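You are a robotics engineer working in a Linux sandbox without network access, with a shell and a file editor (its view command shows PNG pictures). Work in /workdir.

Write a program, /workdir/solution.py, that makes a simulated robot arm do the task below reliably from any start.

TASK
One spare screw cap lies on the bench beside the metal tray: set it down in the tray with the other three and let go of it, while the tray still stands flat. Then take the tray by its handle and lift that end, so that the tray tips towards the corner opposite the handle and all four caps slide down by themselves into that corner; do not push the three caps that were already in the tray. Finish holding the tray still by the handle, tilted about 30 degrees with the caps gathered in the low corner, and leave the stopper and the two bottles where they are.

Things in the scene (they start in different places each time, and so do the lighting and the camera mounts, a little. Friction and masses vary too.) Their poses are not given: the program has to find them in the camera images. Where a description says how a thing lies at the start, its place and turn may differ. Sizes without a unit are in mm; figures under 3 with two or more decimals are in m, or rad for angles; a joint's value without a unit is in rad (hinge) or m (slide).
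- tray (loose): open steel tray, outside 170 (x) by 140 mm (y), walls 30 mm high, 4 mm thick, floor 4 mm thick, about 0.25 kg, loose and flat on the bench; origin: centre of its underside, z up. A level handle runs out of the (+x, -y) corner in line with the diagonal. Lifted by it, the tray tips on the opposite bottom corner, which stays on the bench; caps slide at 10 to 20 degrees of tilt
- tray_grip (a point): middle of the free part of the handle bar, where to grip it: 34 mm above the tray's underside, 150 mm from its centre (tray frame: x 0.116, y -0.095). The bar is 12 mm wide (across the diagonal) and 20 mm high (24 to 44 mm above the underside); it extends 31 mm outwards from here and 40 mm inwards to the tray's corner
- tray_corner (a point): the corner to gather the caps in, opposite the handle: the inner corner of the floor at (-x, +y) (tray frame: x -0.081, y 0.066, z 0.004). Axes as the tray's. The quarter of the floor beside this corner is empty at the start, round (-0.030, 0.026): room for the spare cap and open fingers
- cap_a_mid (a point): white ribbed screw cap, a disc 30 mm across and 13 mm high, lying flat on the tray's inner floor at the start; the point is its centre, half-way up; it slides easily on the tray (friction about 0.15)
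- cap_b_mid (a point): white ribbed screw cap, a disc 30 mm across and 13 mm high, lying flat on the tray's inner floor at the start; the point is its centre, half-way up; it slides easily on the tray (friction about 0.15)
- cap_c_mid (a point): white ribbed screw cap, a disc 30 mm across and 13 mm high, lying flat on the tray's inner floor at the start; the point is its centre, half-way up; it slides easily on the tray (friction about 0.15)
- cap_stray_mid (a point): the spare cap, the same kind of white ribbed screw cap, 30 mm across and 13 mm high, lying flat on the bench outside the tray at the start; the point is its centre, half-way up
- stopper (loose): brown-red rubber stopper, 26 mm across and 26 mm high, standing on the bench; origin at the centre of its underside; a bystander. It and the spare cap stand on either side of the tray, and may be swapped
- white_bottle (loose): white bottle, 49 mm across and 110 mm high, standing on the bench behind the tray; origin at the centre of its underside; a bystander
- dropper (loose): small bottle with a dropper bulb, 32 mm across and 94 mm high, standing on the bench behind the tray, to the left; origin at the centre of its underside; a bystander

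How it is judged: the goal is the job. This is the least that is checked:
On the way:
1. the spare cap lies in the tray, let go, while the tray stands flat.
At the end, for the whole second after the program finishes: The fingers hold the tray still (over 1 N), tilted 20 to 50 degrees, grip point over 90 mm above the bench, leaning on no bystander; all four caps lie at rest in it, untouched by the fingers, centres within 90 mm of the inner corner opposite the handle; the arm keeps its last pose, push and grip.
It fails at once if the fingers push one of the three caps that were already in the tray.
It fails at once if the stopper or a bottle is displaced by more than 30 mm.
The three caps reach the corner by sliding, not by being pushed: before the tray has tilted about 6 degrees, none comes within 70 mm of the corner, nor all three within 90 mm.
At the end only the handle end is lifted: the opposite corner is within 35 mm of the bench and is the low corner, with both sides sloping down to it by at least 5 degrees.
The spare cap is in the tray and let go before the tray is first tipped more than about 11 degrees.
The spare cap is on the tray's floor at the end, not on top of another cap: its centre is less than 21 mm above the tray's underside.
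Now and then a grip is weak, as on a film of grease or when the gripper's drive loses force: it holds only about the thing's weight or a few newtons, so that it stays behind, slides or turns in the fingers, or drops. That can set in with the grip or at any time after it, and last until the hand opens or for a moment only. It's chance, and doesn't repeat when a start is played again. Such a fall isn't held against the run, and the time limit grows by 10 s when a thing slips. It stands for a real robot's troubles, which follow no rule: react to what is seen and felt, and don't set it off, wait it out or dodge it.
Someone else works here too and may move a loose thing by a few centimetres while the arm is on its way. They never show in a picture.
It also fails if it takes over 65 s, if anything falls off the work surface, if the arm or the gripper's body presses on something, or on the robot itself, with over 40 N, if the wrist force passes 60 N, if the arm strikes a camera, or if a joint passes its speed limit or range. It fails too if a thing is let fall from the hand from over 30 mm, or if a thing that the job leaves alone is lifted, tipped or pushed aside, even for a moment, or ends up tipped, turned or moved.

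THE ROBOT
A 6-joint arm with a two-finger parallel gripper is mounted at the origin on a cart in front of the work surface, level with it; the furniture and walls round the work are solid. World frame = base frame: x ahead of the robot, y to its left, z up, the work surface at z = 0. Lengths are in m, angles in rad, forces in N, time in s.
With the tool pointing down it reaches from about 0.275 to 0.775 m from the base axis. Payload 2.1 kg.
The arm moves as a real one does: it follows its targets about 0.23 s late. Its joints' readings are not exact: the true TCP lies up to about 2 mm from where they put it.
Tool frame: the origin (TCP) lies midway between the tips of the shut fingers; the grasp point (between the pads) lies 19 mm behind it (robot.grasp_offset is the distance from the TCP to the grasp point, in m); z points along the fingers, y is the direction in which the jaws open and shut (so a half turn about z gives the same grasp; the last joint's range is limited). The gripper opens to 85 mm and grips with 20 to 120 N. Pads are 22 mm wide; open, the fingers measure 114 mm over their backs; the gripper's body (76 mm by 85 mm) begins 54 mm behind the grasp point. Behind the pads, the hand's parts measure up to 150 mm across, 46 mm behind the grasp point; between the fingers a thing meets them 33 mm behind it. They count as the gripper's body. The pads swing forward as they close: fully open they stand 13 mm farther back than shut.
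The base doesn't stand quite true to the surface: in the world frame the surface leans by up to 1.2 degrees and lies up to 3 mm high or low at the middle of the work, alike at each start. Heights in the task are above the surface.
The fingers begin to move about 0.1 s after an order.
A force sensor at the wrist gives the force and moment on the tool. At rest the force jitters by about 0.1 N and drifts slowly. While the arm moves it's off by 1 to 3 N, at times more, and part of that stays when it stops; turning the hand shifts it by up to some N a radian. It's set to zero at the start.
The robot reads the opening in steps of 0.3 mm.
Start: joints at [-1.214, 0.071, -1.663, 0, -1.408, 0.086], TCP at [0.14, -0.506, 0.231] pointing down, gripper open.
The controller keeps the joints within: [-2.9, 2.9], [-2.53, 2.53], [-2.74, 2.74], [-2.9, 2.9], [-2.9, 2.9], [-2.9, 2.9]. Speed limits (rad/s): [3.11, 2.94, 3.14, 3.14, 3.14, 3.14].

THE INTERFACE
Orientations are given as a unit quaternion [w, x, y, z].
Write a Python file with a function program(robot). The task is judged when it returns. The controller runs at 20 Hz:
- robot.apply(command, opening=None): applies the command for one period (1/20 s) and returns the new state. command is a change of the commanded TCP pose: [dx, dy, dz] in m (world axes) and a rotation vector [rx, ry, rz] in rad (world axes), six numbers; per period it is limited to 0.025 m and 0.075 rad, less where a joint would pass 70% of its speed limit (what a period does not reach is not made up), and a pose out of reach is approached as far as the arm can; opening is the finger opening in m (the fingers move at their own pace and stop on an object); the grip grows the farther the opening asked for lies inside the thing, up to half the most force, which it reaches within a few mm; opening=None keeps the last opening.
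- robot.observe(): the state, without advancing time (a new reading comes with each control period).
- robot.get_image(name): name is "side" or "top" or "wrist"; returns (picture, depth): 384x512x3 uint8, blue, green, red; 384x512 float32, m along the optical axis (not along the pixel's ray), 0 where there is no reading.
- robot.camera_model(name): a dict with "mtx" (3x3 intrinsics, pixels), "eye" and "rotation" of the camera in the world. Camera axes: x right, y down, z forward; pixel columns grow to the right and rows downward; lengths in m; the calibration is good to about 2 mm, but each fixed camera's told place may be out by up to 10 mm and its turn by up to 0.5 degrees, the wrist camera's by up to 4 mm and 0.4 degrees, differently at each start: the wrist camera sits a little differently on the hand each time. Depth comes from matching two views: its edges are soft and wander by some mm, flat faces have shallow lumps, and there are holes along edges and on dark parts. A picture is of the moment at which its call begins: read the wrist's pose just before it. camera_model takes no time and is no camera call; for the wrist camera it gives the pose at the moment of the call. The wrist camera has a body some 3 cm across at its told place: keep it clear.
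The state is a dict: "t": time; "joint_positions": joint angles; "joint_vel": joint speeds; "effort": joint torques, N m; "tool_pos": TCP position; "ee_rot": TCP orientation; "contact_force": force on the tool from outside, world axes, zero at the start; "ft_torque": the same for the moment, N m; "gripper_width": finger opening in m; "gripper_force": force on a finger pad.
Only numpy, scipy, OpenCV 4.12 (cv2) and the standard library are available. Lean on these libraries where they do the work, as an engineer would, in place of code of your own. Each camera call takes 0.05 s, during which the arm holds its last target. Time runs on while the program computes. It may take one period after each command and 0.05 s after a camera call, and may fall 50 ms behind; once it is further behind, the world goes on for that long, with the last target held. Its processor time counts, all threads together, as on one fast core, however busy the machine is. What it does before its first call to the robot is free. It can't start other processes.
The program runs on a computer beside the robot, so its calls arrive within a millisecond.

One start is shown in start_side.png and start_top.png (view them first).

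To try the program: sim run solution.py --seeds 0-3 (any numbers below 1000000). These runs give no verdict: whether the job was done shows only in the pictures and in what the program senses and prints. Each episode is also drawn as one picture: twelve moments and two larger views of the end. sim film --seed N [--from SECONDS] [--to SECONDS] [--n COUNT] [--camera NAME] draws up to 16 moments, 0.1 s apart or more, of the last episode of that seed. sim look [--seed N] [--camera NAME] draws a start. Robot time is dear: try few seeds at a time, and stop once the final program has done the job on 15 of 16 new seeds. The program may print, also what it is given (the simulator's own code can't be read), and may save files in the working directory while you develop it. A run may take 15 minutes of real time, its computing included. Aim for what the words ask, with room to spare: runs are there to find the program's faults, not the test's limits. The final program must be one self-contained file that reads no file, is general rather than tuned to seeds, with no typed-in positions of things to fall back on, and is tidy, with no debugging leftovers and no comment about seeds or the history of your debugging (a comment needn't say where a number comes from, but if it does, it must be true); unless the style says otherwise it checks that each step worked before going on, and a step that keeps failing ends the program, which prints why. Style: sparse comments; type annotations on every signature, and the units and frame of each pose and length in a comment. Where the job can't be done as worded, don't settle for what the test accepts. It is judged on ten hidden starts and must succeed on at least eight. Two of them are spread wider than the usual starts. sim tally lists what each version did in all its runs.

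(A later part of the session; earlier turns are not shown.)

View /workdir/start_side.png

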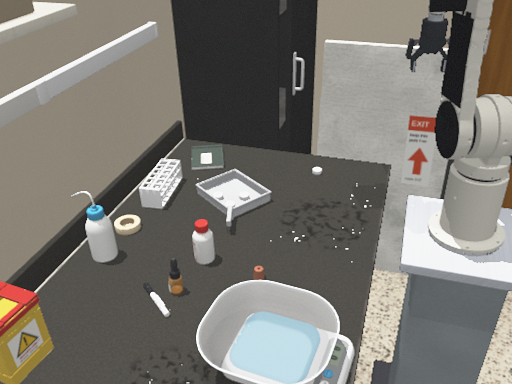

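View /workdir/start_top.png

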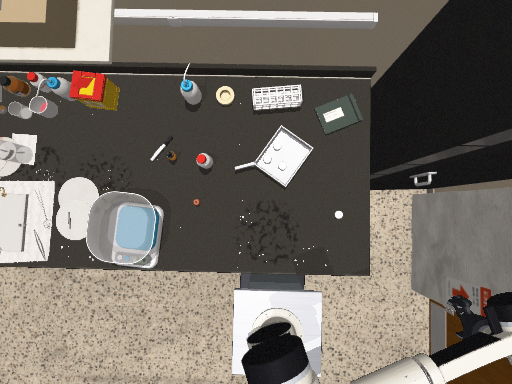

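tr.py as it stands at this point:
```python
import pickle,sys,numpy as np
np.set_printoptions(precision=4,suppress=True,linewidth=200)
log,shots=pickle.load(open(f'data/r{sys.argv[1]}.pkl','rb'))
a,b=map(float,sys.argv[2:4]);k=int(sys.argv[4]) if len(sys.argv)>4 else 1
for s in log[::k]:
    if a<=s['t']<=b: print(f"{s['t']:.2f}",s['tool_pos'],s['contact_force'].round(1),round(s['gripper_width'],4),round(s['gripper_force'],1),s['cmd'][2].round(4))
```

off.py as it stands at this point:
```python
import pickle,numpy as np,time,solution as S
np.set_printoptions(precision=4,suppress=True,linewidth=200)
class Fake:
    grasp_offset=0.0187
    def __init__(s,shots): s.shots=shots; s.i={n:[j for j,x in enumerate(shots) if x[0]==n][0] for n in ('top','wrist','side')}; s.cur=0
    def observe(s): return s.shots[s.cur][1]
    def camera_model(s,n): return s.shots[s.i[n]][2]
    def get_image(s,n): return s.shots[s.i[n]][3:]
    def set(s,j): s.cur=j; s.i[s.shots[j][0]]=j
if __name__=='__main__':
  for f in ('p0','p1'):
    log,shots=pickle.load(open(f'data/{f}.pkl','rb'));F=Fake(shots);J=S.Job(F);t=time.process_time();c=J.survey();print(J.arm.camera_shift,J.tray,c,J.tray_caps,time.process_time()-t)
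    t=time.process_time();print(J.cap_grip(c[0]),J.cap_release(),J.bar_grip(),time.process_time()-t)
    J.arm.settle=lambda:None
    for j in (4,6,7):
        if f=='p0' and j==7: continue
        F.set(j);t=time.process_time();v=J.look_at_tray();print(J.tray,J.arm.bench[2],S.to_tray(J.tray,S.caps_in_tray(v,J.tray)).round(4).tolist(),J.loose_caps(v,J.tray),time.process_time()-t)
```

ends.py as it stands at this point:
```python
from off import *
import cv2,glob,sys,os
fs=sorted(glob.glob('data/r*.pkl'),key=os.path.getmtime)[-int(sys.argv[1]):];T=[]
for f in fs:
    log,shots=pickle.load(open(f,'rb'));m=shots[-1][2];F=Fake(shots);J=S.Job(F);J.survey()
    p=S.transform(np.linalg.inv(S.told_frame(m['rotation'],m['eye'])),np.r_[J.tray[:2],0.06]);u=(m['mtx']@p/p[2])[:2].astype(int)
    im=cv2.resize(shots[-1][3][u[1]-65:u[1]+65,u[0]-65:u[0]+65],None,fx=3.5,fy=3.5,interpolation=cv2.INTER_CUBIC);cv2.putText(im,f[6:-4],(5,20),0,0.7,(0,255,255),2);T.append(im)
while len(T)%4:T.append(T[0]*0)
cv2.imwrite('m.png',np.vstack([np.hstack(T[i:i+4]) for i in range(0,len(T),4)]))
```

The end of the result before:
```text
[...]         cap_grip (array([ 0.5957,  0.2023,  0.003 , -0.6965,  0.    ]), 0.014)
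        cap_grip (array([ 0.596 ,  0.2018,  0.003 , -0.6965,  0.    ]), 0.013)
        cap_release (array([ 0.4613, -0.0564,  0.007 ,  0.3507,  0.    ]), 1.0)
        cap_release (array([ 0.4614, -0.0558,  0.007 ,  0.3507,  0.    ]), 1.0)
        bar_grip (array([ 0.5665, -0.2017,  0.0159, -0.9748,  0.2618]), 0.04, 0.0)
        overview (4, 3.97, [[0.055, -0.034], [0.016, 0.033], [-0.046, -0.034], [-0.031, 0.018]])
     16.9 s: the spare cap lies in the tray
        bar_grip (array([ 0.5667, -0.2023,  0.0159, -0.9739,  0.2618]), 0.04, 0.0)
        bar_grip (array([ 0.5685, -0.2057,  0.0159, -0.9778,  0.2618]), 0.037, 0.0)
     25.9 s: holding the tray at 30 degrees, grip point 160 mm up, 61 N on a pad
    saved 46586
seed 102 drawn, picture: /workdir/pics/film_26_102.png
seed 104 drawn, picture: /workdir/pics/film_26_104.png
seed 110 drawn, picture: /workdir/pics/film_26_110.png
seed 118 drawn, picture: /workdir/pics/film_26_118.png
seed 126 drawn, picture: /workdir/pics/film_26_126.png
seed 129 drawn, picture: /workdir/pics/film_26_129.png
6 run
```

```bash
cd /workdir; python3 tr.py 44936 7.9 9.1 2; python3 tr.py 44819 8.0 9.4 2;  python3 tr.py 44819 28.0 31.5 4; cat > o6.py <<'E'
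from off import *
for k in (44819,46983):
    log,shots=pickle.load(open(f'data/r{k}.pkl','rb'));F=Fake(shots);J=S.Job(F);J.survey();J.arm.settle=lambda:None
    F.set(2);J.arm.state=F.observe();J.look_at_tray()
    t=J.tall_obstacles(J.tray);print(S.outline_distance(S.to_tray(J.tray,t)).min())
    g=S.gap_to;S.gap_to=lambda *a:(print('gap',g(*a)),g(*a))[1];J.draw();S.gap_to=g
E
python3 o6.py; python3 ends.py 6
```

View /workdir/m.png

View /workdir/pics/film_26_118.png

```text
7.97 [0.4023 0.3855 0.0131] [-1.1  0.2  0.3] 0.056 0.0 0.0
8.07 [0.4024 0.3856 0.0127] [-1.1  0.3  0.2] 0.056 0.0 0.0
8.18 [0.4023 0.3856 0.0124] [-1.   0.4  0.1] 0.0501 0.0 0.0
8.28 [0.4023 0.3855 0.0122] [-1.3  0.4  0.1] 0.0354 0.0 0.0
8.38 [0.4025 0.3857 0.0124] [-2.7 -2.5 15. ] 0.0266 58.1 0.0
8.47 [0.4025 0.3857 0.0125] [-2.8 -2.8 15.7] 0.0266 58.0 0.0
8.57 [0.4023 0.3855 0.0122] [-0.9  0.4  0.5] 0.0269 51.4 0.0041
8.68 [0.4017 0.3853 0.0129] [-1.3  0.4  0.1] 0.0297 1.2 0.0019
8.78 [0.4015 0.385  0.017 ] [-1.3  0.8  0.4] 0.0297 0.4 0.0
8.88 [0.4019 0.3852 0.0211] [-1.2  0.2 -0.1] 0.0263 0.2 0.0
8.97 [0.402  0.3852 0.0228] [-1.2  0.6  0.3] 0.0103 0.0 0.0
9.07 [0.402  0.3851 0.0232] [-0.9  0.3 -0.1] 0.0 0.0 0.0
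8.04 [ 0.5284 -0.1628  0.0001] [-2.9  2.6 15.6] 0.0272 58.1 0.0
8.14 [ 0.5283 -0.1628 -0.0002] [ 0.2  2.  -0.2] 0.0269 62.5 0.0041
8.24 [ 0.5277 -0.1626  0.0005] [-0.4  2.2 -0.8] 0.0294 7.8 0.0019
8.34 [ 0.5272 -0.1625  0.0043] [ 0.7  1.8 -0.6] 0.0294 7.3 0.0
8.44 [ 0.528  -0.1626  0.0087] [-0.6  2.7 -0.2] 0.0294 7.3 0.0
8.54 [ 0.5283 -0.1627  0.0106] [-0.1  2.3  0. ] 0.0294 7.3 0.0
8.64 [ 0.5281 -0.1627  0.0109] [ 0.1  2.1 -0.2] 0.0294 7.3 -0.0008
8.74 [ 0.5281 -0.1627  0.011 ] [ 0.2  2.1 -0.3] 0.0294 7.3 -0.0014
8.84 [ 0.5283 -0.1627  0.0106] [ 0.1  2.3 -0.3] 0.0294 7.3 -0.0015
8.94 [ 0.5287 -0.1628  0.0088] [ 0.   1.9 -0.3] 0.0294 7.3 -0.0011
9.04 [ 0.5288 -0.1628  0.0062] [ 0.1  2.  -0.5] 0.0294 7.3 -0.0003
9.14 [ 0.5285 -0.1628  0.0038] [0.4 2.1 0.2] 0.0294 7.3 0.0
9.24 [ 0.5283 -0.1627  0.0025] [ 0.3  2.1 -0.1] 0.0294 7.3 0.0
9.34 [ 0.5283 -0.1628  0.0021] [0.2 1.9 0.1] 0.0294 7.3 0.0
28.06 [ 0.6435 -0.1517  0.0125] [-2.3  1.2  7.5] 0.011 62.2 0.0001
28.26 [ 0.6436 -0.1517  0.0125] [-2.3  1.2  3.4] 0.011 61.8 0.0009
28.51 [ 0.643  -0.1512  0.0143] [-1.6  2.7 -1. ] 0.0116 18.3 0.0016
28.81 [ 0.6436 -0.1509  0.0199] [-2.3  2.9 -1.7] 0.0106 64.4 -0.0004
29.01 [ 0.6435 -0.1509  0.0196] [-1.6  2.3 -1. ] 0.0106 64.4 -0.0005
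29.21 [ 0.6434 -0.1512  0.0176] [-2.3  3.4 -1. ] 0.0106 64.4 -0.0002
29.41 [ 0.6435 -0.1515  0.0167] [-2.5  3.2  1.2] 0.0106 64.8 0.0
29.61 [ 0.6435 -0.1515  0.0165] [-2.   2.7  0.8] 0.0166 0.0 0.0
29.81 [ 0.6434 -0.1514  0.0161] [-2.1  2.8  0.5] 0.0454 0.0 0.0
30.01 [ 0.6428 -0.1512  0.0175] [-1.6  3.8 -0.7] 0.046 0.0 0.0101
30.21 [ 0.6436 -0.1517  0.0427] [-1.3  3.8  0.7] 0.046 0.0 0.0024
30.41 [ 0.6447 -0.1528  0.0668] [-1.9  3.1  0.5] 0.046 0.0 0.0
30.61 [ 0.6436 -0.1531  0.0704] [-2.   3.   0.6] 0.046 0.0 0.0
30.86 [ 0.6435 -0.1527  0.0711] [-2.   2.8  0.4] 0.046 0.0 -0.0
31.06 [ 0.6437 -0.1527  0.0713] [-1.9  2.8  0.3] 0.046 0.0 0.0
31.26 [ 0.6438 -0.1527  0.0712] [-2.1  2.6  0.3] 0.046 0.0 -0.0019
31.46 [ 0.6445 -0.1529  0.0677] [-1.9  2.2  1. ] 0.046 0.0 -0.0039
0.04584184921180329
gap 0.029101050044712036
0.056463831760817484
gap 0.03712500341915253
```

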